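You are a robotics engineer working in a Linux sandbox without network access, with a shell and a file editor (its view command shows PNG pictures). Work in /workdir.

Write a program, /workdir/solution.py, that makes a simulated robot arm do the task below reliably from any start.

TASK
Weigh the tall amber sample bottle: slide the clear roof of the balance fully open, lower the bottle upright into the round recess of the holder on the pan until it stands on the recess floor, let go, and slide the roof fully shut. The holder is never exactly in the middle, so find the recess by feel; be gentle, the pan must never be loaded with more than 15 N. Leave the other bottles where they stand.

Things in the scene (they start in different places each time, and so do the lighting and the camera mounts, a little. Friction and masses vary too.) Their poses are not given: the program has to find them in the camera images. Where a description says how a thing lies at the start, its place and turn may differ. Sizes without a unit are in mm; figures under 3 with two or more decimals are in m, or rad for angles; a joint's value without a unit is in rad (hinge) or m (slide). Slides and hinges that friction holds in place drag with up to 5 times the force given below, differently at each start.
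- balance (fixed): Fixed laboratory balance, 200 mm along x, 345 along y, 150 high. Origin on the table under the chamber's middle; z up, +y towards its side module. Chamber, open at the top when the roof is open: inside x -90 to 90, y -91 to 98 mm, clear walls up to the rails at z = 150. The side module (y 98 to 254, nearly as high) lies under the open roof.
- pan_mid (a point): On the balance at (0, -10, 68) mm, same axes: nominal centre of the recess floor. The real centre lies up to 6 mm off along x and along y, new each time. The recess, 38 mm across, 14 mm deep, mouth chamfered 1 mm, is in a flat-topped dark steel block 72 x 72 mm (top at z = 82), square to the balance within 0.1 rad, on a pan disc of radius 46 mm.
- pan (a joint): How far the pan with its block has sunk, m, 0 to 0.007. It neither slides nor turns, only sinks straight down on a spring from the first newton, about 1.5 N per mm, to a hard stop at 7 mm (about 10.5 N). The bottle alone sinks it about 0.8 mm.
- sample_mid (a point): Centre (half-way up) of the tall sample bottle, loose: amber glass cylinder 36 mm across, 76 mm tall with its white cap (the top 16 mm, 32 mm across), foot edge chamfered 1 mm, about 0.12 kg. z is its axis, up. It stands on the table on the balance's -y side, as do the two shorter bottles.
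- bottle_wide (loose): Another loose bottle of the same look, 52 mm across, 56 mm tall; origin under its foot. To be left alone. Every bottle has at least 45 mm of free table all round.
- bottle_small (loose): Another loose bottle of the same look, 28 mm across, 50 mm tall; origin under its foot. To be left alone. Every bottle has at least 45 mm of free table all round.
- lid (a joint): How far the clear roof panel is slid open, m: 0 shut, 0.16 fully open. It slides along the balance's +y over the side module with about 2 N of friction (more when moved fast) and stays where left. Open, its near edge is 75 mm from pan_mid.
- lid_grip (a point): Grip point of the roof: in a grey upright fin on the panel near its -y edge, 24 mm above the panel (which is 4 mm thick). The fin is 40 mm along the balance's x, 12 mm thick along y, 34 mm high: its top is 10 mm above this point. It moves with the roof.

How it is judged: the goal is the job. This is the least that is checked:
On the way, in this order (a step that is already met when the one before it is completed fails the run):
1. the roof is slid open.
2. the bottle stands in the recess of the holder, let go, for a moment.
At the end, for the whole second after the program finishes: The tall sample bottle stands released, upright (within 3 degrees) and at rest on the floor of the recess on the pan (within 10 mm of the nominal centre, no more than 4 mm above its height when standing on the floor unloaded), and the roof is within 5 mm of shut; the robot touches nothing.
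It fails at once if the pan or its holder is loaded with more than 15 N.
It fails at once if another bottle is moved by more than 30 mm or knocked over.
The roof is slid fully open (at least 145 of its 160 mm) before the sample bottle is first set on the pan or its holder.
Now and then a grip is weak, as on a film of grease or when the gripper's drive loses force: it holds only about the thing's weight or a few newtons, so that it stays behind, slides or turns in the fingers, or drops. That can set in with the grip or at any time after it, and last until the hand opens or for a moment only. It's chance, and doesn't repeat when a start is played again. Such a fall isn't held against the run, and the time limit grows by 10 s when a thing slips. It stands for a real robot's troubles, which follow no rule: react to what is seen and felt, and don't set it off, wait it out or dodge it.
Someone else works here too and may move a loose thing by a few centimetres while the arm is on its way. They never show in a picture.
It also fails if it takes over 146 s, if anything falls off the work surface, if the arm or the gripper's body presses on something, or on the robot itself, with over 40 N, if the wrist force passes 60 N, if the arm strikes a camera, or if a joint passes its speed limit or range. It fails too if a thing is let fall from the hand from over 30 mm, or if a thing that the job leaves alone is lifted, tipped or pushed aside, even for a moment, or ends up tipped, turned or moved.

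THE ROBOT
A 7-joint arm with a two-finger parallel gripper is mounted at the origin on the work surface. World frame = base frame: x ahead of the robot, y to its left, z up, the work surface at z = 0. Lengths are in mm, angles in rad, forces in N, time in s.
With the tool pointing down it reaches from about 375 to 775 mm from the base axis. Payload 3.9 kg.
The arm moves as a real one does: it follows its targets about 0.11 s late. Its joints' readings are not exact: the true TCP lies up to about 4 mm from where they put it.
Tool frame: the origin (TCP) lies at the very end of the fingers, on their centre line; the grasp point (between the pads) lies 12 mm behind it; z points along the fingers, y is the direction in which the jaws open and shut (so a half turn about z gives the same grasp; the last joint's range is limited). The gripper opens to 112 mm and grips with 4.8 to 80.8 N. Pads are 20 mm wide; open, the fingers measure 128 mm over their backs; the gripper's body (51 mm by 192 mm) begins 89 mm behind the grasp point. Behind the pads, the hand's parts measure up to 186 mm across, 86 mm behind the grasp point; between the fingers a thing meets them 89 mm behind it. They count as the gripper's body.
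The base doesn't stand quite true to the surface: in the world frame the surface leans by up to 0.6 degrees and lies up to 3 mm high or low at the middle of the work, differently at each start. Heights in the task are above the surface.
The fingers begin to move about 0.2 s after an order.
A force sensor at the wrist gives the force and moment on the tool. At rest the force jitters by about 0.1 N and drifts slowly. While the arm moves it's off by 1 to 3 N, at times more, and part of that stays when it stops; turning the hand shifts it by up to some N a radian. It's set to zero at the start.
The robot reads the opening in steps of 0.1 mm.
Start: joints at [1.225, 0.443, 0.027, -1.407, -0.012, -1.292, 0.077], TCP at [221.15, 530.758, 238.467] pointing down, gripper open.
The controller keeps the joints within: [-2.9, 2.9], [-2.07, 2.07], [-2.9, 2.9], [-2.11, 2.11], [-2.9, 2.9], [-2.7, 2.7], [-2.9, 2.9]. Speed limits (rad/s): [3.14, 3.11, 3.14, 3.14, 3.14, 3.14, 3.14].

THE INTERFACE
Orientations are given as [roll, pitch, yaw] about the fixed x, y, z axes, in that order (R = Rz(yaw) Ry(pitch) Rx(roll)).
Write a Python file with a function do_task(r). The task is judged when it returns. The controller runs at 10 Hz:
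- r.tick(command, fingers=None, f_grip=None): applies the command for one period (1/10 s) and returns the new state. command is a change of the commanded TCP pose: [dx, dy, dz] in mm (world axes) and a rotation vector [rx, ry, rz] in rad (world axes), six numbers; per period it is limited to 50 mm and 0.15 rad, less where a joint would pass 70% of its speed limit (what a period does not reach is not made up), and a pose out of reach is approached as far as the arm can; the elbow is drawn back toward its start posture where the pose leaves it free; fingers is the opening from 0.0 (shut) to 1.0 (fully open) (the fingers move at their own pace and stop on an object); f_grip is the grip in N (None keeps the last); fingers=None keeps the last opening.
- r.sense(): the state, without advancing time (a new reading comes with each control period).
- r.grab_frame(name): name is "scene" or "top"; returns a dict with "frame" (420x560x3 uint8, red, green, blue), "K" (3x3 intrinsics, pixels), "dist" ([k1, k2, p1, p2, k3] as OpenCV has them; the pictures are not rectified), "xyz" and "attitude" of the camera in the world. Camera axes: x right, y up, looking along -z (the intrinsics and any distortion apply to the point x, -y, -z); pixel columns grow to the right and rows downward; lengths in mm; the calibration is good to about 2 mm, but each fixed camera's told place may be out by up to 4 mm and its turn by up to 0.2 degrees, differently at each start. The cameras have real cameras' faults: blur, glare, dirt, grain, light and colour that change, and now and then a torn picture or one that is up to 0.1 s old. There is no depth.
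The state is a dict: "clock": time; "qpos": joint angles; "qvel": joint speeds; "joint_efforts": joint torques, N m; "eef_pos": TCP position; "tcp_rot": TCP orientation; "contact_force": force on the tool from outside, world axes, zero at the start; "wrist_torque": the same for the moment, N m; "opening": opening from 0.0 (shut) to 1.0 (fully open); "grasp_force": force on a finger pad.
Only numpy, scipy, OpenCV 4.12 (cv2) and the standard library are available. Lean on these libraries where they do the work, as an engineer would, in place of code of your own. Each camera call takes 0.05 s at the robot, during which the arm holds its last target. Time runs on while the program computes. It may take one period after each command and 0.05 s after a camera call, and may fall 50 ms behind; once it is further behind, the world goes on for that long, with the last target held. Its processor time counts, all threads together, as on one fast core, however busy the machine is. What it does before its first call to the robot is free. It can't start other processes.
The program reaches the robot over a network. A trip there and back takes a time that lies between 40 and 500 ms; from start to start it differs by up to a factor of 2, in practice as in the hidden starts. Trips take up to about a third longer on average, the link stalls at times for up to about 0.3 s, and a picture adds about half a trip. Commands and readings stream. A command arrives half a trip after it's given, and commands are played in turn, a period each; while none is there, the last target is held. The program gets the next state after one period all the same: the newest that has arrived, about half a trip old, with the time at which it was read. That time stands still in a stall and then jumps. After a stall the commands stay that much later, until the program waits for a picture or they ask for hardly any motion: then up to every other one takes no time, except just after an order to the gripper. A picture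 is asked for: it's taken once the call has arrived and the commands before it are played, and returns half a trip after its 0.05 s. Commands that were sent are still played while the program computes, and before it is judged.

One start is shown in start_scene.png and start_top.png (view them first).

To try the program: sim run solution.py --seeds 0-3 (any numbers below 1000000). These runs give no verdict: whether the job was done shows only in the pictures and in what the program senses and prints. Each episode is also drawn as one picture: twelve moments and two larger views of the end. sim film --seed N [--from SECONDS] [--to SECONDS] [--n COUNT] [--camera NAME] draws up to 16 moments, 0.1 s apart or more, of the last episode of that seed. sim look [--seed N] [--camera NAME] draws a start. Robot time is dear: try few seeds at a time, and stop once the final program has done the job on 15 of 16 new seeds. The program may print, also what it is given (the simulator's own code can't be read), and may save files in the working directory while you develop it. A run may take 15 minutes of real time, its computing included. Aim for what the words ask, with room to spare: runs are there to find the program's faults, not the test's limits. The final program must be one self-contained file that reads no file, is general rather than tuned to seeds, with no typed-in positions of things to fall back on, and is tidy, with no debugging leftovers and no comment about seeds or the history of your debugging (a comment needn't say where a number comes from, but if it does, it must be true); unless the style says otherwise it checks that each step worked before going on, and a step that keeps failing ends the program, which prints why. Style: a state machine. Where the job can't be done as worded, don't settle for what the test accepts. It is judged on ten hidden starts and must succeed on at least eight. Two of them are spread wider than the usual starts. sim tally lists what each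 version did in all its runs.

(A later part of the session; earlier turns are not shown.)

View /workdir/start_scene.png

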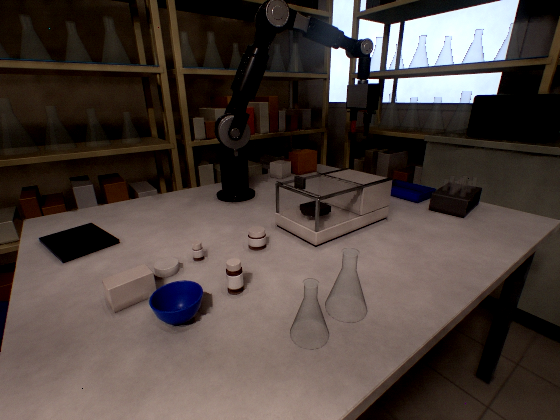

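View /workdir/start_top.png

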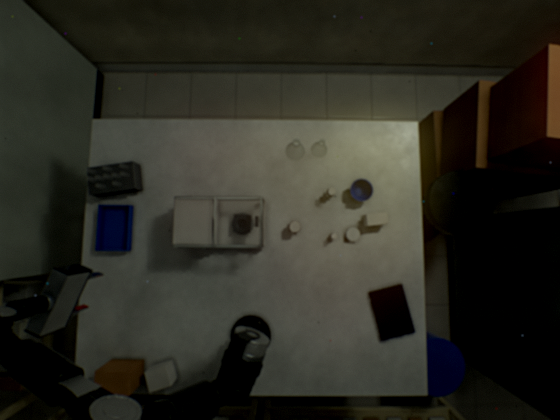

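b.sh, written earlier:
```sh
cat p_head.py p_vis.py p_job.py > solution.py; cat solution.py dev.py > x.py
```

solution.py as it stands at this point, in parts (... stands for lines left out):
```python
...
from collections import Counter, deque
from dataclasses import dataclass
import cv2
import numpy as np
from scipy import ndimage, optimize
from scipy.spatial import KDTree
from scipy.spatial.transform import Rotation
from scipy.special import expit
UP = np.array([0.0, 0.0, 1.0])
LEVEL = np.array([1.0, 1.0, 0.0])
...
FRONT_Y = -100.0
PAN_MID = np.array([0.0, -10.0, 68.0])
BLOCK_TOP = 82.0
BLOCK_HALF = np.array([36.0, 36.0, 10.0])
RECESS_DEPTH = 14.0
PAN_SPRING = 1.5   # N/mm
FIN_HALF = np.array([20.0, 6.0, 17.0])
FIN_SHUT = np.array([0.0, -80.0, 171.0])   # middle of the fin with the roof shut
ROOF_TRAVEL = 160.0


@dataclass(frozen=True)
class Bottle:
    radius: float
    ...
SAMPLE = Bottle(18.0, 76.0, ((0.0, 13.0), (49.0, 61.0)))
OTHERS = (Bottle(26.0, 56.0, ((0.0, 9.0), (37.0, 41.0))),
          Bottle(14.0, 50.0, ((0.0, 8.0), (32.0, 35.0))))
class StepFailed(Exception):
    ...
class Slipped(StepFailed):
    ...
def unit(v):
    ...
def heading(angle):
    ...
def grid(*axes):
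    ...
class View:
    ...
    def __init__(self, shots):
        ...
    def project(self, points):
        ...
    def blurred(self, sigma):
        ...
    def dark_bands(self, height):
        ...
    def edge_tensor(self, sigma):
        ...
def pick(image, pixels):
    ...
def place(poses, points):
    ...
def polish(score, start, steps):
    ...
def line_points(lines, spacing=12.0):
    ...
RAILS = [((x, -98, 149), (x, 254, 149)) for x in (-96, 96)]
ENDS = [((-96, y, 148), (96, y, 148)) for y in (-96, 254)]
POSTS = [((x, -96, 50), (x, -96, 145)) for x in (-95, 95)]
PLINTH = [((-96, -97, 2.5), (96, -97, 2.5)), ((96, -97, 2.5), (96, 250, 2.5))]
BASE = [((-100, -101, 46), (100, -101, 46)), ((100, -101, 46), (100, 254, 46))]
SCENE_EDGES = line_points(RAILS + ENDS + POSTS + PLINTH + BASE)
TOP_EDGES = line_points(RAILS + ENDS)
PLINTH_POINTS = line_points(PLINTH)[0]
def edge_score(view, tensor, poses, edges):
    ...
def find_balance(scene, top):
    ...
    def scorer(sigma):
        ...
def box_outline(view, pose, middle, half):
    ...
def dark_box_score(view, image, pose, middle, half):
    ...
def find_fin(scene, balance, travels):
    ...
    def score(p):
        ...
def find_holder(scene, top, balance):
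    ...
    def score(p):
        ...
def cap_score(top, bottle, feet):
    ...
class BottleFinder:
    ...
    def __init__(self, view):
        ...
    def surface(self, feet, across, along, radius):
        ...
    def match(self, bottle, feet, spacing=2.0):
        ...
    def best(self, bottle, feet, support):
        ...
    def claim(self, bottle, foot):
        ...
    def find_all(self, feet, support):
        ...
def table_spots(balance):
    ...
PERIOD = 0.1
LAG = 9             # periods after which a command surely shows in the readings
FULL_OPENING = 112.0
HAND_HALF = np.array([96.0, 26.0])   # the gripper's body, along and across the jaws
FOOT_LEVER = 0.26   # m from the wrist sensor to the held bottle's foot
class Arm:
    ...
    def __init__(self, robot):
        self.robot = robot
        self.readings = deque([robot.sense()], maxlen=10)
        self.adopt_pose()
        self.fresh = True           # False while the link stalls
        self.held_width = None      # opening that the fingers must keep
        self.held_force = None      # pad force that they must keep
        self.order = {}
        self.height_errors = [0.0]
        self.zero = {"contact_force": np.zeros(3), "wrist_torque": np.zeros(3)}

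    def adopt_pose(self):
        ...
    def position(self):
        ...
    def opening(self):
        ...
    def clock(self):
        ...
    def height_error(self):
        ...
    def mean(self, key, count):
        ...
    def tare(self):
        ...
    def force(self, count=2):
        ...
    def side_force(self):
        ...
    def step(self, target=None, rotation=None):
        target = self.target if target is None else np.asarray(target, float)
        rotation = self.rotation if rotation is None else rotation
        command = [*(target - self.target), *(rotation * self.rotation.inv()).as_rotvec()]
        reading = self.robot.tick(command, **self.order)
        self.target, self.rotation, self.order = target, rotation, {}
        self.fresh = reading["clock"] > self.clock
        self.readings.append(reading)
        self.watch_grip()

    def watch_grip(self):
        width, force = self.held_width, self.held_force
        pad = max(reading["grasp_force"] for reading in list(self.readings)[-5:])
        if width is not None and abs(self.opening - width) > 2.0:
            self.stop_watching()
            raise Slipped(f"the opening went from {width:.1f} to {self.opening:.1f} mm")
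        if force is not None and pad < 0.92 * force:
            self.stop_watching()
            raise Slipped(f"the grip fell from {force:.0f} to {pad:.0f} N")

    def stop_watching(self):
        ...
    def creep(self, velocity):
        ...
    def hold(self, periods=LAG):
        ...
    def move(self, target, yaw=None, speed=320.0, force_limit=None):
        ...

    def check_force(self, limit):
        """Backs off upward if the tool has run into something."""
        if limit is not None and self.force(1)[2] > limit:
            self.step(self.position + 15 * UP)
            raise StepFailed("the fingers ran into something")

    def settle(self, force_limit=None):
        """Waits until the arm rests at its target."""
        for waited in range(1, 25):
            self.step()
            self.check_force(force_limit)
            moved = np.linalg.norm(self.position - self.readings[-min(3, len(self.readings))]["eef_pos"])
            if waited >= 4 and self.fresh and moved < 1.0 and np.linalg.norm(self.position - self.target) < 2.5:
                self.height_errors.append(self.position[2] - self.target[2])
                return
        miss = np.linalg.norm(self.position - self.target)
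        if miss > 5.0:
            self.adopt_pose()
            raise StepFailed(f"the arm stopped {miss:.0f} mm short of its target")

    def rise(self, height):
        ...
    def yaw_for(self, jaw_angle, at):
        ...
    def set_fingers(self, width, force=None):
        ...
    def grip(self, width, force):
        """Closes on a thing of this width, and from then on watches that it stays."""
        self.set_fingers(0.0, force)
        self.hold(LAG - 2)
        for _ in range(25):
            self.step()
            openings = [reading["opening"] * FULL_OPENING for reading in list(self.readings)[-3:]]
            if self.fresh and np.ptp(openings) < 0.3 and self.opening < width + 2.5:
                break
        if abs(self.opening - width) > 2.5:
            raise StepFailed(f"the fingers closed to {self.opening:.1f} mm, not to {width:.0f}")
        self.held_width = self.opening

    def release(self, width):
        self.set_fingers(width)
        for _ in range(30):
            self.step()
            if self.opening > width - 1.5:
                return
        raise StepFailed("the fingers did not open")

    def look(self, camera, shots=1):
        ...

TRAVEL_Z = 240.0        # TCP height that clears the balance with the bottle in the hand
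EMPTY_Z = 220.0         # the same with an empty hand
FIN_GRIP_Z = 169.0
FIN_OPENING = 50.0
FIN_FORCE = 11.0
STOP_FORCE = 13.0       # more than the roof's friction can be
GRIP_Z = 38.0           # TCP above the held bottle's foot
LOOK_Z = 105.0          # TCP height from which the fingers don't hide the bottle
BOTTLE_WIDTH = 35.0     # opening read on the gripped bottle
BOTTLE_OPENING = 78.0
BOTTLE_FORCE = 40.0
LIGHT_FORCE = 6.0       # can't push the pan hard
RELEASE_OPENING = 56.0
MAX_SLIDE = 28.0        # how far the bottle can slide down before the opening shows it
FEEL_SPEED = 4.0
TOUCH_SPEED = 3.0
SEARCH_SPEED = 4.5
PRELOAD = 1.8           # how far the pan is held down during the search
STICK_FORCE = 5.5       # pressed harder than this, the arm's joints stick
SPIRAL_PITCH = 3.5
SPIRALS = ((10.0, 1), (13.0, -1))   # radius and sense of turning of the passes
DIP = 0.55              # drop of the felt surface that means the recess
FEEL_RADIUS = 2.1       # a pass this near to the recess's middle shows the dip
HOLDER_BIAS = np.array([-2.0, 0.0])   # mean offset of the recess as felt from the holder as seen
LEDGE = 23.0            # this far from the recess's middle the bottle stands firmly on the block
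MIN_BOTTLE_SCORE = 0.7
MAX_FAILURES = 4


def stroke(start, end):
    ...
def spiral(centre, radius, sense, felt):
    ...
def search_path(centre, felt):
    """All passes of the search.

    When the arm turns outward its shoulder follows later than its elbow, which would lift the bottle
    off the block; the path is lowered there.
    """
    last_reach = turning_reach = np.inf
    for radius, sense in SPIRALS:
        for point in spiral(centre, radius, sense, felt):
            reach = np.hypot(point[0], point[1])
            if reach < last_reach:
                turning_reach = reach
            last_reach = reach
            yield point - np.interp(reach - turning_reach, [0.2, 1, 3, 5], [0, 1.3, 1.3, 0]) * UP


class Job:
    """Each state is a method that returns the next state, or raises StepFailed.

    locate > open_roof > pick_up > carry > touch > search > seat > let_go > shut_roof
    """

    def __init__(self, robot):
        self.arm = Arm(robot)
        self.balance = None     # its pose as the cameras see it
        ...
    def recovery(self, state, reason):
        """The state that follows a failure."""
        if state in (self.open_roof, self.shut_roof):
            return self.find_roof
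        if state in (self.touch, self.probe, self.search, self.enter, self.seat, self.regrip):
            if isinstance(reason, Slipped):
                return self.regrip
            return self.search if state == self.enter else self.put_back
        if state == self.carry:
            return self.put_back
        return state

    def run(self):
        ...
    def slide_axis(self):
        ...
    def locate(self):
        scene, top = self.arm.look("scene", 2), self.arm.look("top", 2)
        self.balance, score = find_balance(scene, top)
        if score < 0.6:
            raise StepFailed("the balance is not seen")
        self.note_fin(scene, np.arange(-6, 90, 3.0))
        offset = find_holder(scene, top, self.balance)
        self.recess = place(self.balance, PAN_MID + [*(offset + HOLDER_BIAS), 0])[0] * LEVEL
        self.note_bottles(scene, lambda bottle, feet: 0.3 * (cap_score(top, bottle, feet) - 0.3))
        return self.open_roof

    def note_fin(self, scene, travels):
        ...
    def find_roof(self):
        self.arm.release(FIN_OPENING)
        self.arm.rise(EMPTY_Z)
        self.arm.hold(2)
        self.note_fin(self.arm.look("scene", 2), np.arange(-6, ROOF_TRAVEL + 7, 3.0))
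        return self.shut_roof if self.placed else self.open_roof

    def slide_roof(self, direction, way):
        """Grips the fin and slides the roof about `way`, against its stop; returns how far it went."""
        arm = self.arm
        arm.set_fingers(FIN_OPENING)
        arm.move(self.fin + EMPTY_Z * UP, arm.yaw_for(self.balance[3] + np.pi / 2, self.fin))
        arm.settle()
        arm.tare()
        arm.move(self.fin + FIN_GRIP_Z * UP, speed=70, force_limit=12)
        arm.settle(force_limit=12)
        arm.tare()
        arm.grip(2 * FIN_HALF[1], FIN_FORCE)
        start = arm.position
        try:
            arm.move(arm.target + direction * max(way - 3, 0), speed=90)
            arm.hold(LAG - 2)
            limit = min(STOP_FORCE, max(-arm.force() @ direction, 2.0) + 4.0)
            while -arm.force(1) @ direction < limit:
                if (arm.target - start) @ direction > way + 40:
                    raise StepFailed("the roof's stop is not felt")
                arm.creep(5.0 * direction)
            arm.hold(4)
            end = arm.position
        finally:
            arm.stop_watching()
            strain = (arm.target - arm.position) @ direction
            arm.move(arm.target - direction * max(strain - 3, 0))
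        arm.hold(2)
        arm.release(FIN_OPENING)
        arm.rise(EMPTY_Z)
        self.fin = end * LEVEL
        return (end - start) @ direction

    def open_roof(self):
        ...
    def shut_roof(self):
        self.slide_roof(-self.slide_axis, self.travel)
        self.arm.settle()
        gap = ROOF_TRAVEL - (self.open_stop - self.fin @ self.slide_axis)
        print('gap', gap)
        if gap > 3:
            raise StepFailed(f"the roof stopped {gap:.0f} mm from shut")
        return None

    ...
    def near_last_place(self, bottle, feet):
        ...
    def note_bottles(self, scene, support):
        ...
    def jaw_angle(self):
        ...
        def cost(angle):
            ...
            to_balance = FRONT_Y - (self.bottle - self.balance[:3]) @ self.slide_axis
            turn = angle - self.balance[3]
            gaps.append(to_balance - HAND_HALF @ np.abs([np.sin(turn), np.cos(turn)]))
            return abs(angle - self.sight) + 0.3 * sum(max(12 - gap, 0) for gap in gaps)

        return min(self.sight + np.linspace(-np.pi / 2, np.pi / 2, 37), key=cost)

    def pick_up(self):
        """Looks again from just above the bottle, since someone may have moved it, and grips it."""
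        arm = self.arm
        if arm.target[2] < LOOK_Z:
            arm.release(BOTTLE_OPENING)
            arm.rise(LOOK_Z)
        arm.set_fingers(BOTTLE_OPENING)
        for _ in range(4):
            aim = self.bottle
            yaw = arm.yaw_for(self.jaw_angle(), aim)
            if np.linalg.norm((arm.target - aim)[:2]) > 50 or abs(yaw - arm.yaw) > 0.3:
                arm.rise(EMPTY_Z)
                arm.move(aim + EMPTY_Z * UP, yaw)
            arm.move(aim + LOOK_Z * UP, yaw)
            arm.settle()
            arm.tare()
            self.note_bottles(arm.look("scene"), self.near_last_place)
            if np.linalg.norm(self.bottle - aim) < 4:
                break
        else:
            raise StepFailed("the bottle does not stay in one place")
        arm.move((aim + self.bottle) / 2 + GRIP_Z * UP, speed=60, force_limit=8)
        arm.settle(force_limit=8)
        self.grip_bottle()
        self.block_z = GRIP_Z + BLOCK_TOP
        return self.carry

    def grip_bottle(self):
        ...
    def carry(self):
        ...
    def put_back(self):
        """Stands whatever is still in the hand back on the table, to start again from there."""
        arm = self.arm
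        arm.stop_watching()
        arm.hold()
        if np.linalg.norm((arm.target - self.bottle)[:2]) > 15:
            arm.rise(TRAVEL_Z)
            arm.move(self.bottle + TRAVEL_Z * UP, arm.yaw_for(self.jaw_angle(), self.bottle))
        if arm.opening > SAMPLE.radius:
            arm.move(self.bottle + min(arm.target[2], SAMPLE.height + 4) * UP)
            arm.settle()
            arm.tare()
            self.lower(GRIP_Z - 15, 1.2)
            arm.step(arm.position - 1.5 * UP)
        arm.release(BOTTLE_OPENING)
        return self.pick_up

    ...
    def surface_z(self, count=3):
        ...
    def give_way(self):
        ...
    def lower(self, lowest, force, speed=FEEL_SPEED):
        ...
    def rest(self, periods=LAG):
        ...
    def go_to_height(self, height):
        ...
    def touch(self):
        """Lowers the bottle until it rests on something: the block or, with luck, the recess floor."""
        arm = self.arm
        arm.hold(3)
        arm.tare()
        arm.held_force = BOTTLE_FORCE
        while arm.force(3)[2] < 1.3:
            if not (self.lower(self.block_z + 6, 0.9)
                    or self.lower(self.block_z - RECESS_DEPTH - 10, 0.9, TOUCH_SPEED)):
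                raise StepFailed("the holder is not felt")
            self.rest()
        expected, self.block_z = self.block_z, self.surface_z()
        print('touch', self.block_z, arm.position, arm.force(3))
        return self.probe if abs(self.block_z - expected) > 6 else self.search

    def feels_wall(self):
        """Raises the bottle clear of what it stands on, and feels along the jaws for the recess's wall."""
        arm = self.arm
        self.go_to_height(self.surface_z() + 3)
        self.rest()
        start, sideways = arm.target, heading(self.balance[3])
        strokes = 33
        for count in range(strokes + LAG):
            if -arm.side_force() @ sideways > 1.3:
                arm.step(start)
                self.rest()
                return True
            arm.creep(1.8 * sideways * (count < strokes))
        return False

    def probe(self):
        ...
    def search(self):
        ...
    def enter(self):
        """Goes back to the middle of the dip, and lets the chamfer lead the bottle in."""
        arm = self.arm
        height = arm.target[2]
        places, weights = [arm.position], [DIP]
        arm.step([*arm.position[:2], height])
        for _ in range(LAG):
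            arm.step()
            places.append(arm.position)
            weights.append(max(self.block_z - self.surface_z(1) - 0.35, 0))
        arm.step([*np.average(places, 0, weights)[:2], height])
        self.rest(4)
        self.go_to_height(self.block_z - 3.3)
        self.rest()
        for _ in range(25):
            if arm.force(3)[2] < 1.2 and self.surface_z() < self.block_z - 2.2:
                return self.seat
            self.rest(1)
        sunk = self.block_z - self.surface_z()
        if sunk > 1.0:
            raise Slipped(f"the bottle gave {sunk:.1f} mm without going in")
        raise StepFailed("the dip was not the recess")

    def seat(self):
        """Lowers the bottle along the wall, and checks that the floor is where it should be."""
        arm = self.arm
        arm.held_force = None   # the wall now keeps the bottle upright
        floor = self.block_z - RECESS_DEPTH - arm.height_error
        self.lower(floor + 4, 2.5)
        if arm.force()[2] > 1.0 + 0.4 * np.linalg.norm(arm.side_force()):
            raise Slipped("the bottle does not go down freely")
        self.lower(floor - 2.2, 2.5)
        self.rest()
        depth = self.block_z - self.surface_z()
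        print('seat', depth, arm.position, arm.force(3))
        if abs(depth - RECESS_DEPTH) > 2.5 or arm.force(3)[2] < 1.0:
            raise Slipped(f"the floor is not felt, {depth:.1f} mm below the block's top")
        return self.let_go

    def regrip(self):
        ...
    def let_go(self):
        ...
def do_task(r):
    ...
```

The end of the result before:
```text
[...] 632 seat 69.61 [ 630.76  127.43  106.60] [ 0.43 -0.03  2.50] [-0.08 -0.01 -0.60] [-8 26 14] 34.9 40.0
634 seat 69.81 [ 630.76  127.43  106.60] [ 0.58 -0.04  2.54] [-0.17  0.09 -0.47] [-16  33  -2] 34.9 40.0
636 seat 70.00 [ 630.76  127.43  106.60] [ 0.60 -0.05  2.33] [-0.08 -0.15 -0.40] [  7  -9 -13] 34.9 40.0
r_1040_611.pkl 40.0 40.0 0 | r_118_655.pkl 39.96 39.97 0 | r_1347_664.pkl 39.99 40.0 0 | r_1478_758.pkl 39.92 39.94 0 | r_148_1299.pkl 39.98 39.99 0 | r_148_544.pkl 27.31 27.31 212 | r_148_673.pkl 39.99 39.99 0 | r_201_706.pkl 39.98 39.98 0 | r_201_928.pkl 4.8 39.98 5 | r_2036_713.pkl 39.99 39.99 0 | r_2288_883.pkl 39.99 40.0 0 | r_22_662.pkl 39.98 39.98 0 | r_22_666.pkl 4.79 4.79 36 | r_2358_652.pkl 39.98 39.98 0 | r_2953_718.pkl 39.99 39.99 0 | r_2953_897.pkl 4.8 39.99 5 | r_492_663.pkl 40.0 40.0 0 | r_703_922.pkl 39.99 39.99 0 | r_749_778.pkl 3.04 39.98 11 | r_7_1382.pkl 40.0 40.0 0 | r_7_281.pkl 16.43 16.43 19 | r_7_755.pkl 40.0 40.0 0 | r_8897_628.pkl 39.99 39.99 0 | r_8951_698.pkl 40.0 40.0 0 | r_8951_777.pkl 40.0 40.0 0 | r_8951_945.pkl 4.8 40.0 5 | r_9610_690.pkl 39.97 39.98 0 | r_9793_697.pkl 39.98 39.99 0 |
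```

```bash
cd /workdir; python3 - <<'E'
import re
s=open('p_job.py').read()
def rep(a,b,n=1):
    global s
    assert s.count(a)>=1,a
    s=s.replace(a,b)
def between(a,b,new):
    global s
    i=s.index(a); j=s.index(b,i); s=s[:i]+new+s[j:]
s=re.sub(r"\n *print\('[a-z]+'.*","",s)
rep("0.92 * force","0.98 * force")
rep("[-2.0, 0.0]","[-1.5, -1.0]")
rep("GRIP_Z = 38.0","GRIP_Z = 40.0"); rep("MAX_SLIDE = 28.0","MAX_SLIDE = 26.0")
rep('self.arm.look("scene", 2), self.arm.look("top", 2)','self.arm.look("scene", 3), self.arm.look("top", 3)')
rep('self.arm.look("scene", 2)','self.arm.look("scene", 3)')
between("    def settle(self","    def rise(",'''    def comes_to_rest(self, force_limit):
        for waited in range(1, 25):
            self.step()
            self.check_force(force_limit)
            moved = np.linalg.norm(self.position - self.mean("eef_pos", 3))
            if waited >= 4 and self.fresh and moved < 0.5 and np.linalg.norm(self.position - self.target) < 2.5:
                self.height_errors.append(self.position[2] - self.target[2])
                return True
        return np.linalg.norm(self.position - self.target) < 4.0

    def settle(self, force_limit=None):
        """Waits until the arm rests at its target, and makes up for motion that the controller dropped."""
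        target, yaw = self.target, self.yaw
        if self.comes_to_rest(force_limit):
            return
        self.adopt_pose()
        self.yaw = yaw + (self.yaw - yaw + np.pi) % (2 * np.pi) - np.pi
        self.move(target, yaw, speed=60, force_limit=force_limit)
        if not self.comes_to_rest(force_limit):
            self.target = self.position.copy()
            raise StepFailed(f"the arm stopped {np.linalg.norm(self.position - target):.0f} mm short of its target")

''')
rep("        self.watch_grip()\n","        self.peak_force = max(self.peak_force, np.linalg.norm(self.force(1)))\n        self.watch_grip()\n")
rep("        self.order = {}\n        self.height","        self.peak_force = 0.0\n        self.order = {}\n        self.height")
rep('''        arm.settle()
        return self.touch

    def put_back''','''        arm.settle()
        arm.tare()
        arm.peak_force = 0.0
        return self.touch

    def put_back''')
rep('''        if arm.target[2] < LOOK_Z:
            arm.release(BOTTLE_OPENING)
            arm.rise(LOOK_Z)
''','')
rep('''    def pick_up(self):''','''    def find_bottle(self):
        """Takes the open hand out of the way and looks for the bottle anew."""
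        self.arm.release(BOTTLE_OPENING)
        self.arm.rise(LOOK_Z + 50)
        self.arm.hold(2)
        self.note_bottles(self.arm.look("scene"), self.near_last_place)
        return self.pick_up

    def pick_up(self):''')
rep('''        arm.release(BOTTLE_OPENING)
        return self.pick_up

    # --''','''        return self.find_bottle

    # --''')
rep("        if state == self.carry:\n","        if state == self.pick_up:\n            return self.find_bottle\n        if state == self.carry:\n")
between("        for _ in range(25):\n            if arm.force(3)[2] < 1.2","        sunk =",'''        for _ in range(30):
            free = arm.force(3)[2] < 1.2
            if free and self.surface_z() < self.block_z - 2.4:
                return self.seat
            arm.creep(self.give_way() - (1.2 if free else 0.0) * UP)
''')
rep('''        self.rest()
        depth = self.block_z - self.surface_z()
''','''        self.rest()
        if arm.force(3)[2] < 1.5:
            self.lower(floor - 5, 1.5, speed=1.5)
            self.rest()
        depth = self.block_z - self.surface_z()
''')
rep('''below the block's top")
''','''below the block's top")
        print(f"{arm.clock:.1f} s: floor felt {depth:.1f} mm deep; at most {arm.peak_force:.1f} N on the holder")
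''')
rep("search > seat >","search > enter > seat >")
open('p_job.py','w').write(s)
s=open('p_head.py').read(); rep("-80.0, 171.0","-82.0, 171.0"); open('p_head.py','w').write(s)
E
sh b.sh; sed -n '/^# -* arm/,$p' solution.py; awk 'length>120' solution.py
```

```text
# ---------------------------------------------------------------- arm

PERIOD = 0.1
LAG = 9             # periods after which a command surely shows in the readings
FULL_OPENING = 112.0
HAND_HALF = np.array([96.0, 26.0])   # the gripper's body, along and across the jaws
FOOT_LEVER = 0.26   # m from the wrist sensor to the held bottle's foot


class Arm:
    """Commands absolute poses and keeps the recent readings."""

    def __init__(self, robot):
        self.robot = robot
        self.readings = deque([robot.sense()], maxlen=10)
        self.adopt_pose()
        self.fresh = True           # False while the link stalls
        self.held_width = None      # opening that the fingers must keep
        self.held_force = None      # pad force that they must keep
        self.peak_force = 0.0
        self.order = {}
        self.height_errors = [0.0]
        self.zero = {"contact_force": np.zeros(3), "wrist_torque": np.zeros(3)}

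    def adopt_pose(self):
        """Takes the pose that is read for the commanded one."""
        self.target = self.position.copy()
        self.rotation = Rotation.from_euler("xyz", self.readings[-1]["tcp_rot"])
        self.yaw = self.readings[-1]["tcp_rot"][2]

    @property
    def position(self):
        return np.asarray(self.readings[-1]["eef_pos"], float)

    @property
    def opening(self):
        return self.readings[-1]["opening"] * FULL_OPENING

    @property
    def clock(self):
        return self.readings[-1]["clock"]

    @property
    def height_error(self):
        """Usual height that is read at rest, less the one commanded."""
        return np.median(self.height_errors)

    def mean(self, key, count):
        return np.mean([reading[key] for reading in list(self.readings)[-count:]], axis=0)

    def tare(self):
        self.zero = {key: self.mean(key, 4) for key in self.zero}

    def force(self, count=2):
        return self.mean("contact_force", count) - self.zero["contact_force"]

    def side_force(self):
        """Level force on the held bottle's foot, from the moment, which motion disturbs less than the force."""
        moment = self.mean("wrist_torque", 2) - self.zero["wrist_torque"]
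        return np.array([-moment[1], moment[0], 0.0]) / FOOT_LEVER

    def step(self, target=None, rotation=None):
        target = self.target if target is None else np.asarray(target, float)
        rotation = self.rotation if rotation is None else rotation
        command = [*(target - self.target), *(rotation * self.rotation.inv()).as_rotvec()]
        reading = self.robot.tick(command, **self.order)
        self.target, self.rotation, self.order = target, rotation, {}
        self.fresh = reading["clock"] > self.clock
        self.readings.append(reading)
        self.peak_force = max(self.peak_force, np.linalg.norm(self.force(1)))
        self.watch_grip()

    def watch_grip(self):
        width, force = self.held_width, self.held_force
        pad = max(reading["grasp_force"] for reading in list(self.readings)[-5:])
        if width is not None and abs(self.opening - width) > 2.0:
            self.stop_watching()
            raise Slipped(f"the opening went from {width:.1f} to {self.opening:.1f} mm")
        if force is not None and pad < 0.98 * force:
            self.stop_watching()
            raise Slipped(f"the grip fell from {force:.0f} to {pad:.0f} N")

    def stop_watching(self):
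        self.held_width = self.held_force = None

    def creep(self, velocity):
        """One period at this velocity; stands still while no news come."""
        self.step(self.target + velocity * PERIOD * self.fresh)

    def hold(self, periods=LAG):
        for _ in range(periods):
            self.step()

    def move(self, target, yaw=None, speed=320.0, force_limit=None):
        """Smooth straight move with the tool pointing down; `speed` is the peak."""
        start, start_yaw = self.target, self.yaw
        yaw = start_yaw if yaw is None else yaw
        distance = np.linalg.norm(target - start)
        duration = max(1.57 * distance / speed, np.sqrt(distance / 180), abs(yaw - start_yaw) * 1.25, PERIOD)
        count = int(np.ceil(duration / PERIOD))
        for share in (1 - np.cos(np.pi * np.arange(1, count + 1) / count)) / 2:
            self.yaw = start_yaw + share * (yaw - start_yaw)
            self.step(start + share * (target - start), Rotation.from_euler("xyz", [np.pi, 0, self.yaw]))
            self.check_force(force_limit)

    def check_force(self, limit):
        """Backs off upward if the tool has run into something."""
        if limit is not None and self.force(1)[2] > limit:
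            self.step(self.position + 15 * UP)
            raise StepFailed("the fingers ran into something")

    def comes_to_rest(self, force_limit):
        for waited in range(1, 25):
            self.step()
            self.check_force(force_limit)
            moved = np.linalg.norm(self.position - self.mean("eef_pos", 3))
            if waited >= 4 and self.fresh and moved < 0.5 and np.linalg.norm(self.position - self.target) < 2.5:
                self.height_errors.append(self.position[2] - self.target[2])
                return True
        return np.linalg.norm(self.position - self.target) < 4.0

    def settle(self, force_limit=None):
        """Waits until the arm rests at its target, and makes up for motion that the controller dropped."""
        target, yaw = self.target, self.yaw
        if self.comes_to_rest(force_limit):
            return
        self.adopt_pose()
        self.yaw = yaw + (self.yaw - yaw + np.pi) % (2 * np.pi) - np.pi
        self.move(target, yaw, speed=60, force_limit=force_limit)
        if not self.comes_to_rest(force_limit):
            self.target = self.position.copy()
            raise StepFailed(f"the arm stopped {np.linalg.norm(self.position - target):.0f} mm short of its target")

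    def rise(self, height):
        if self.target[2] < height:
            self.move(np.array([*self.target[:2], height]))

    def yaw_for(self, jaw_angle, at):
        """Tool yaw that opens the jaws along jaw_angle, with little turning and within the last joint's range."""
        options = jaw_angle + np.pi / 2 + np.pi * np.arange(-3, 3)
        options = options[abs(options - np.arctan2(at[1], at[0])) < 2.2]
        return options[np.argmin(abs(options - self.yaw))]

    def set_fingers(self, width, force=None):
        """The order goes out with the next period."""
        self.stop_watching()
        self.order = {"fingers": width / FULL_OPENING, "f_grip": force}

    def grip(self, width, force):
        """Closes on a thing of this width, and from then on watches that it stays."""
        self.set_fingers(0.0, force)
        self.hold(LAG - 2)
        for _ in range(25):
            self.step()
            openings = [reading["opening"] * FULL_OPENING for reading in list(self.readings)[-3:]]
            if self.fresh and np.ptp(openings) < 0.3 and self.opening < width + 2.5:
                break
        if abs(self.opening - width) > 2.5:
            raise StepFailed(f"the fingers closed to {self.opening:.1f} mm, not to {width:.0f}")
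        self.held_width = self.opening

    def release(self, width):
        self.set_fingers(width)
        for _ in range(30):
            self.step()
            if self.opening > width - 1.5:
                return
        raise StepFailed("the fingers did not open")

    def look(self, camera, shots=1):
        return View([self.robot.grab_frame(camera) for _ in range(shots)])


# ---------------------------------------------------------------- job

TRAVEL_Z = 240.0        # TCP height that clears the balance with the bottle in the hand
EMPTY_Z = 220.0         # the same with an empty hand
FIN_GRIP_Z = 169.0
FIN_OPENING = 50.0
FIN_FORCE = 11.0
STOP_FORCE = 13.0       # more than the roof's friction can be
GRIP_Z = 40.0           # TCP above the held bottle's foot
LOOK_Z = 105.0          # TCP height from which the fingers don't hide the bottle
BOTTLE_WIDTH = 35.0     # opening read on the gripped bottle
BOTTLE_OPENING = 78.0
BOTTLE_FORCE = 40.0
LIGHT_FORCE = 6.0       # can't push the pan hard
RELEASE_OPENING = 56.0
MAX_SLIDE = 26.0        # how far the bottle can slide down before the opening shows it
FEEL_SPEED = 4.0
TOUCH_SPEED = 3.0
SEARCH_SPEED = 4.5
PRELOAD = 1.8           # how far the pan is held down during the search
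STICK_FORCE = 5.5       # pressed harder than this, the arm's joints stick
SPIRAL_PITCH = 3.5
SPIRALS = ((10.0, 1), (13.0, -1))   # radius and sense of turning of the passes
DIP = 0.55              # drop of the felt surface that means the recess
FEEL_RADIUS = 2.1       # a pass this near to the recess's middle shows the dip
HOLDER_BIAS = np.array([-1.5, -1.0])   # mean offset of the recess as felt from the holder as seen
LEDGE = 23.0            # this far from the recess's middle the bottle stands firmly on the block
MIN_BOTTLE_SCORE = 0.7
MAX_FAILURES = 4


def stroke(start, end):
    """Search targets, a period apart, on the straight way from start to end."""
    return np.linspace(start, end, int(np.linalg.norm(end - start) / (SEARCH_SPEED * PERIOD)) + 2)[1:]


def spiral(centre, radius, sense, felt):
    """Search targets, a period apart, along a spiral.

    Joint friction makes the arm cut corners.  So after each quarter turn the path makes a detour
    to any enclosed spot that is far from all places in `felt`, which the caller keeps adding to.
    """
    per_radian = SPIRAL_PITCH / (2 * np.pi)
    steps = np.arange(-radius, radius, 0.5)
    spots = grid(steps, steps, [0.0])
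    angle, next_check, tried = 0.0, 2.5 * np.pi, []
    while per_radian * angle < radius:
        angle += SEARCH_SPEED * PERIOD / (per_radian * np.hypot(angle, 1))
        point = centre + per_radian * angle * heading(sense * angle)
        yield point
        if angle < next_check:
            continue
        next_check += np.pi / 2
        enclosed = centre + spots[np.linalg.norm(spots, axis=1) < per_radian * angle - SPIRAL_PITCH - 0.3]
        gaps = KDTree(np.array(felt + tried)[:, :2]).query(enclosed[:, :2])[0]
        gaps[np.linalg.norm(enclosed - point, axis=1) > 2 * SPIRAL_PITCH + 1] = 0
        if gaps.max() > FEEL_RADIUS:
            gap = enclosed[np.argmax(gaps)]
            tried.append(gap)
            beyond = gap + unit(gap - point)
            yield from stroke(point, beyond)
            yield from stroke(beyond, point)
    yield from stroke(point, centre)


def search_path(centre, felt):
    """All passes of the search.

    When the arm turns outward its shoulder follows later than its elbow, which would lift the bottle
    off the block; the path is lowered there.
    """
    last_reach = turning_reach = np.inf
    for radius, sense in SPIRALS:
        for point in spiral(centre, radius, sense, felt):
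            reach = np.hypot(point[0], point[1])
            if reach < last_reach:
                turning_reach = reach
            last_reach = reach
            yield point - np.interp(reach - turning_reach, [0.2, 1, 3, 5], [0, 1.3, 1.3, 0]) * UP


class Job:
    """Each state is a method that returns the next state, or raises StepFailed.

    locate > open_roof > pick_up > carry > touch > search > enter > seat > let_go > shut_roof
    """

    def __init__(self, robot):
        self.arm = Arm(robot)
        self.balance = None     # its pose as the cameras see it
        self.fin = None         # place of the roof's fin
        self.travel = None      # how far the roof is open
        self.open_stop = None   # where along the slide the open roof's stop was felt
        self.recess = None      # best guess of the recess's place
        self.bottle = None      # where the sample bottle was last seen on the table
        self.neighbours = {}    # the other bottles and their places
        self.sight = None       # direction from the sample bottle to the scene camera
        self.block_z = None     # TCP height at which the held bottle meets the unloaded block
        self.placed = False

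    def recovery(self, state, reason):
        """The state that follows a failure."""
        if state in (self.open_roof, self.shut_roof):
            return self.find_roof
        if state in (self.touch, self.probe, self.search, self.enter, self.seat, self.regrip):
            if isinstance(reason, Slipped):
                return self.regrip
            return self.search if state == self.enter else self.put_back
        if state == self.pick_up:
            return self.find_bottle
        if state == self.carry:
            return self.put_back
        return state

    def run(self):
        failures = Counter()
        state = self.locate
        while state is not None:
            try:
                state = state()
            except StepFailed as reason:
                print(f"{self.arm.clock:.1f} s: {state.__name__} failed: {reason}")
                failures[state] += 1
                if failures[state] >= MAX_FAILURES:
                    print(f"Giving up: {state.__name__} keeps failing.")
                    return
                state = self.recovery(state, reason)
        print(f"Done after {self.arm.clock:.1f} s: the bottle is in the recess and the roof is shut.")

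    # -- the balance and its roof

    @property
    def slide_axis(self):
        return heading(self.balance[3] + np.pi / 2)

    def locate(self):
        scene, top = self.arm.look("scene", 3), self.arm.look("top", 3)
        self.balance, score = find_balance(scene, top)
        if score < 0.6:
            raise StepFailed("the balance is not seen")
        self.note_fin(scene, np.arange(-6, 90, 3.0))
        offset = find_holder(scene, top, self.balance)
        self.recess = place(self.balance, PAN_MID + [*(offset + HOLDER_BIAS), 0])[0] * LEVEL
        self.note_bottles(scene, lambda bottle, feet: 0.3 * (cap_score(top, bottle, feet) - 0.3))
        return self.open_roof

    def note_fin(self, scene, travels):
        (travel, _), score = find_fin(scene, self.balance, travels)
        if score < 0.3:
            raise StepFailed("the roof's fin is not seen")
        self.travel = travel
        self.fin = place(self.balance, FIN_SHUT + [0, travel, 0])[0] * LEVEL

    def find_roof(self):
        self.arm.release(FIN_OPENING)
        self.arm.rise(EMPTY_Z)
        self.arm.hold(2)
        self.note_fin(self.arm.look("scene", 3), np.arange(-6, ROOF_TRAVEL + 7, 3.0))
        return self.shut_roof if self.placed else self.open_roof

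    def slide_roof(self, direction, way):
        """Grips the fin and slides the roof about `way`, against its stop; returns how far it went."""
        arm = self.arm
        arm.set_fingers(FIN_OPENING)
        arm.move(self.fin + EMPTY_Z * UP, arm.yaw_for(self.balance[3] + np.pi / 2, self.fin))
        arm.settle()
        arm.tare()
        arm.move(self.fin + FIN_GRIP_Z * UP, speed=70, force_limit=12)
        arm.settle(force_limit=12)
        arm.tare()
        arm.grip(2 * FIN_HALF[1], FIN_FORCE)
        start = arm.position
        try:
            arm.move(arm.target + direction * max(way - 3, 0), speed=90)
            arm.hold(LAG - 2)
            limit = min(STOP_FORCE, max(-arm.force() @ direction, 2.0) + 4.0)
            while -arm.force(1) @ direction < limit:
                if (arm.target - start) @ direction > way + 40:
                    raise StepFailed("the roof's stop is not felt")
                arm.creep(5.0 * direction)
            arm.hold(4)
            end = arm.position
        finally:
            arm.stop_watching()
            strain = (arm.target - arm.position) @ direction
            arm.move(arm.target - direction * max(strain - 3, 0))
        arm.hold(2)
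        arm.release(FIN_OPENING)
        arm.rise(EMPTY_Z)
        self.fin = end * LEVEL
        return (end - start) @ direction

    def open_roof(self):
        self.travel += self.slide_roof(self.slide_axis, ROOF_TRAVEL - self.travel)
        if self.travel < ROOF_TRAVEL - 10:
            raise StepFailed(f"the roof stopped {self.travel:.0f} mm open")
        self.travel = ROOF_TRAVEL
        self.open_stop = self.fin @ self.slide_axis
        return self.pick_up

    def shut_roof(self):
        self.slide_roof(-self.slide_axis, self.travel)
        self.arm.settle()
        gap = ROOF_TRAVEL - (self.open_stop - self.fin @ self.slide_axis)
        if gap > 3:
            raise StepFailed(f"the roof stopped {gap:.0f} mm from shut")
        return None

    # -- fetching the bottle

    def near_last_place(self, bottle, feet):
        last = self.bottle if bottle is SAMPLE else self.neighbours.get(bottle)
        if last is None:
            return 0.0
        return np.where(np.linalg.norm((feet - last)[..., :2], axis=-1) < 60, 0.06, -0.06)

    def note_bottles(self, scene, support):
        found = BottleFinder(scene).find_all(table_spots(self.balance), support)
        seen = {bottle: foot * LEVEL for bottle, (foot, score) in found.items() if score > MIN_BOTTLE_SCORE}
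        if SAMPLE not in seen:
            raise StepFailed("the sample bottle is not seen standing on the table")
        self.bottle = seen.pop(SAMPLE)
        self.neighbours = seen
        towards = scene.origin - self.bottle
        self.sight = np.arctan2(towards[1], towards[0])

    def jaw_angle(self):
        """Along the camera's line of sight, where its error is largest, unless something is in the way."""
        def cost(angle):
            ends = np.array([heading(angle), -heading(angle)])
            fingers = self.bottle + (BOTTLE_OPENING / 2 + 4) * ends
            gaps = [np.linalg.norm(fingers - foot, axis=1).min() - other.radius - 10
                    for other, foot in self.neighbours.items()]
            to_balance = FRONT_Y - (self.bottle - self.balance[:3]) @ self.slide_axis
            turn = angle - self.balance[3]
            gaps.append(to_balance - HAND_HALF @ np.abs([np.sin(turn), np.cos(turn)]))
            return abs(angle - self.sight) + 0.3 * sum(max(12 - gap, 0) for gap in gaps)

        return min(self.sight + np.linspace(-np.pi / 2, np.pi / 2, 37), key=cost)

    def find_bottle(self):
        """Takes the open hand out of the way and looks for the bottle anew."""
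        self.arm.release(BOTTLE_OPENING)
        self.arm.rise(LOOK_Z + 50)
        self.arm.hold(2)
        self.note_bottles(self.arm.look("scene"), self.near_last_place)
        return self.pick_up

    def pick_up(self):
        """Looks again from just above the bottle, since someone may have moved it, and grips it."""
        arm = self.arm
        arm.set_fingers(BOTTLE_OPENING)
        for _ in range(4):
            aim = self.bottle
            yaw = arm.yaw_for(self.jaw_angle(), aim)
            if np.linalg.norm((arm.target - aim)[:2]) > 50 or abs(yaw - arm.yaw) > 0.3:
                arm.rise(EMPTY_Z)
                arm.move(aim + EMPTY_Z * UP, yaw)
            arm.move(aim + LOOK_Z * UP, yaw)
            arm.settle()
            arm.tare()
            self.note_bottles(arm.look("scene"), self.near_last_place)
            if np.linalg.norm(self.bottle - aim) < 4:
                break
        else:
            raise StepFailed("the bottle does not stay in one place")
        arm.move((aim + self.bottle) / 2 + GRIP_Z * UP, speed=60, force_limit=8)
        arm.settle(force_limit=8)
        self.grip_bottle()
        self.block_z = GRIP_Z + BLOCK_TOP
        return self.carry

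    def grip_bottle(self):
        self.arm.grip(BOTTLE_WIDTH, BOTTLE_FORCE)
        self.arm.hold(2)
        self.arm.held_force = BOTTLE_FORCE
        self.arm.hold(5)

    def carry(self):
        """Tries the grip just above the table, then brings the bottle over the holder."""
        arm = self.arm
        arm.move(arm.target + MAX_SLIDE * UP, speed=60)
        arm.hold()
        arm.held_force = None   # stopping in mid-air would not help; touch() watches it again
        arm.rise(TRAVEL_Z)
        arm.move(self.recess + TRAVEL_Z * UP, arm.yaw_for(self.balance[3], self.recess))
        arm.move(self.recess + (self.block_z + MAX_SLIDE + 2) * UP)
        arm.settle()
        arm.tare()
        arm.peak_force = 0.0
        return self.touch

    def put_back(self):
        """Stands whatever is still in the hand back on the table, to start again from there."""
        arm = self.arm
        arm.stop_watching()
        arm.hold()
        if np.linalg.norm((arm.target - self.bottle)[:2]) > 15:
            arm.rise(TRAVEL_Z)
            arm.move(self.bottle + TRAVEL_Z * UP, arm.yaw_for(self.jaw_angle(), self.bottle))
        if arm.opening > SAMPLE.radius:
            arm.move(self.bottle + min(arm.target[2], SAMPLE.height + 4) * UP)
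            arm.settle()
            arm.tare()
            self.lower(GRIP_Z - 15, 1.2)
            arm.step(arm.position - 1.5 * UP)
        return self.find_bottle

    # -- finding the recess by feel

    def surface_z(self, count=3):
        """TCP height at which the bottle would just touch what it now presses on."""
        return self.arm.mean("eef_pos", count)[2] + self.arm.force(count)[2] / PAN_SPRING

    def give_way(self):
        """Velocity that yields to the push of the recess's chamfer and wall."""
        push = self.arm.side_force()
        size = np.linalg.norm(push)
        return push * 0.35 * max(size - 0.8, 0) / max(size, 0.1)

    def lower(self, lowest, force, speed=FEEL_SPEED):
        """Lowers the bottle until it is pushed up with this force; False if `lowest` comes first."""
        arm = self.arm
        while arm.target[2] > lowest:
            if arm.force()[2] > force:
                return True
            rubbing = np.linalg.norm(arm.side_force()) > 4.0
            arm.creep(self.give_way() - (0.2 if rubbing else 1.0) * speed * UP)
        return False

    def rest(self, periods=LAG):
        for _ in range(periods):
            self.arm.creep(self.give_way())

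    def go_to_height(self, height):
        self.arm.move(np.array([*self.arm.target[:2], height - self.arm.height_error]))

    def touch(self):
        """Lowers the bottle until it rests on something: the block or, with luck, the recess floor."""
        arm = self.arm
        arm.hold(3)
        arm.tare()
        arm.held_force = BOTTLE_FORCE
        while arm.force(3)[2] < 1.3:
            if not (self.lower(self.block_z + 6, 0.9)
                    or self.lower(self.block_z - RECESS_DEPTH - 10, 0.9, TOUCH_SPEED)):
                raise StepFailed("the holder is not felt")
            self.rest()
        expected, self.block_z = self.block_z, self.surface_z()
        return self.probe if abs(self.block_z - expected) > 6 else self.search

    def feels_wall(self):
        """Raises the bottle clear of what it stands on, and feels along the jaws for the recess's wall."""
        arm = self.arm
        self.go_to_height(self.surface_z() + 3)
        self.rest()
        start, sideways = arm.target, heading(self.balance[3])
        strokes = 33
        for count in range(strokes + LAG):
            if -arm.side_force() @ sideways > 1.3:
                arm.step(start)
                self.rest()
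                return True
            arm.creep(1.8 * sideways * (count < strokes))
        return False

    def probe(self):
        """Tells the recess floor from the top of the block when the height of the touch does not."""
        start = self.arm.target
        if self.feels_wall():
            self.block_z += RECESS_DEPTH
            return self.seat
        self.arm.move(start * LEVEL + self.arm.target * UP)
        self.arm.hold(4)
        return self.search

    def search(self):
        """Slides the lightly pressed bottle over the block until the pan rises around it."""
        arm = self.arm
        self.go_to_height(self.block_z - PRELOAD)
        surfaces = deque([self.block_z] * 20, maxlen=40)
        felt = [arm.position]
        pressed = -LAG
        for point in search_path(arm.target, felt):
            arm.step(point)
            while not arm.fresh:
                arm.step()
            level, surface, load = np.median(surfaces), self.surface_z(1), arm.force(1)[2]
            if surface < level - DIP or np.linalg.norm(arm.side_force()) > 3.2:
                self.block_z = level
                return self.enter
            if load > 1.2 and surface > level - DIP / 2:
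                felt.append(arm.position)
                surfaces.append(surface)
            pressed = pressed + 1 if pressed < 0 or load > STICK_FORCE else 0
            if pressed >= 4:
                arm.step(point + 2.0 * UP)
                arm.hold(3)
                pressed = -LAG
        raise StepFailed("the recess is not felt")

    def enter(self):
        """Goes back to the middle of the dip, and lets the chamfer lead the bottle in."""
        arm = self.arm
        height = arm.target[2]
        places, weights = [arm.position], [DIP]
        arm.step([*arm.position[:2], height])
        for _ in range(LAG):
            arm.step()
            places.append(arm.position)
            weights.append(max(self.block_z - self.surface_z(1) - 0.35, 0))
        arm.step([*np.average(places, 0, weights)[:2], height])
        self.rest(4)
        self.go_to_height(self.block_z - 3.3)
        self.rest()
        for _ in range(30):
            free = arm.force(3)[2] < 1.2
            if free and self.surface_z() < self.block_z - 2.4:
                return self.seat
            arm.creep(self.give_way() - (1.2 if free else 0.0) * UP)
        sunk = self.block_z - self.surface_z()
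        if sunk > 1.0:
            raise Slipped(f"the bottle gave {sunk:.1f} mm without going in")
        raise StepFailed("the dip was not the recess")

    def seat(self):
        """Lowers the bottle along the wall, and checks that the floor is where it should be."""
        arm = self.arm
        arm.held_force = None   # the wall now keeps the bottle upright
        floor = self.block_z - RECESS_DEPTH - arm.height_error
        self.lower(floor + 4, 2.5)
        if arm.force()[2] > 1.0 + 0.4 * np.linalg.norm(arm.side_force()):
            raise Slipped("the bottle does not go down freely")
        self.lower(floor - 2.2, 2.5)
        self.rest()
        if arm.force(3)[2] < 1.5:
            self.lower(floor - 5, 1.5, speed=1.5)
            self.rest()
        depth = self.block_z - self.surface_z()
        if abs(depth - RECESS_DEPTH) > 2.5 or arm.force(3)[2] < 1.0:
            raise Slipped(f"the floor is not felt, {depth:.1f} mm below the block's top")
        print(f"{arm.clock:.1f} s: floor felt {depth:.1f} mm deep; at most {arm.peak_force:.1f} N on the holder")
        return self.let_go

    def regrip(self):
        """Stands the bottle where it can't topple, on the block beside the recess, and grips it afresh."""
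        arm = self.arm
        arm.stop_watching()
        arm.step(arm.position)
        arm.hold()
        if arm.opening < SAMPLE.radius:
            raise StepFailed("the bottle has left the hand")
        in_recess = self.feels_wall()
        if not in_recess:
            arm.move(self.recess + LEDGE * heading(self.balance[3]) + arm.target * UP, speed=25)
            arm.hold()
        if not self.lower(GRIP_Z + PAN_MID[2] - 15, 1.0):
            raise StepFailed("the holder is not felt")
        self.rest(4)
        if in_recess:
            return self.let_go
        arm.release(RELEASE_OPENING)
        self.block_z = GRIP_Z + BLOCK_TOP
        self.go_to_height(self.block_z - 1)
        arm.settle()
        arm.grip(BOTTLE_WIDTH + 0.5, LIGHT_FORCE)
        self.grip_bottle()
        arm.move(arm.target + 7 * UP)
        arm.move(self.recess + arm.target * UP, speed=50)
        arm.settle()
        return self.touch

    def let_go(self):
        arm = self.arm
        arm.release(RELEASE_OPENING)
        arm.hold(3)
        arm.move(arm.target + 45 * UP, speed=100)
        arm.rise(EMPTY_Z)
        self.placed = True
        return self.shut_roof


def do_task(r):
    Job(r).run()
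```

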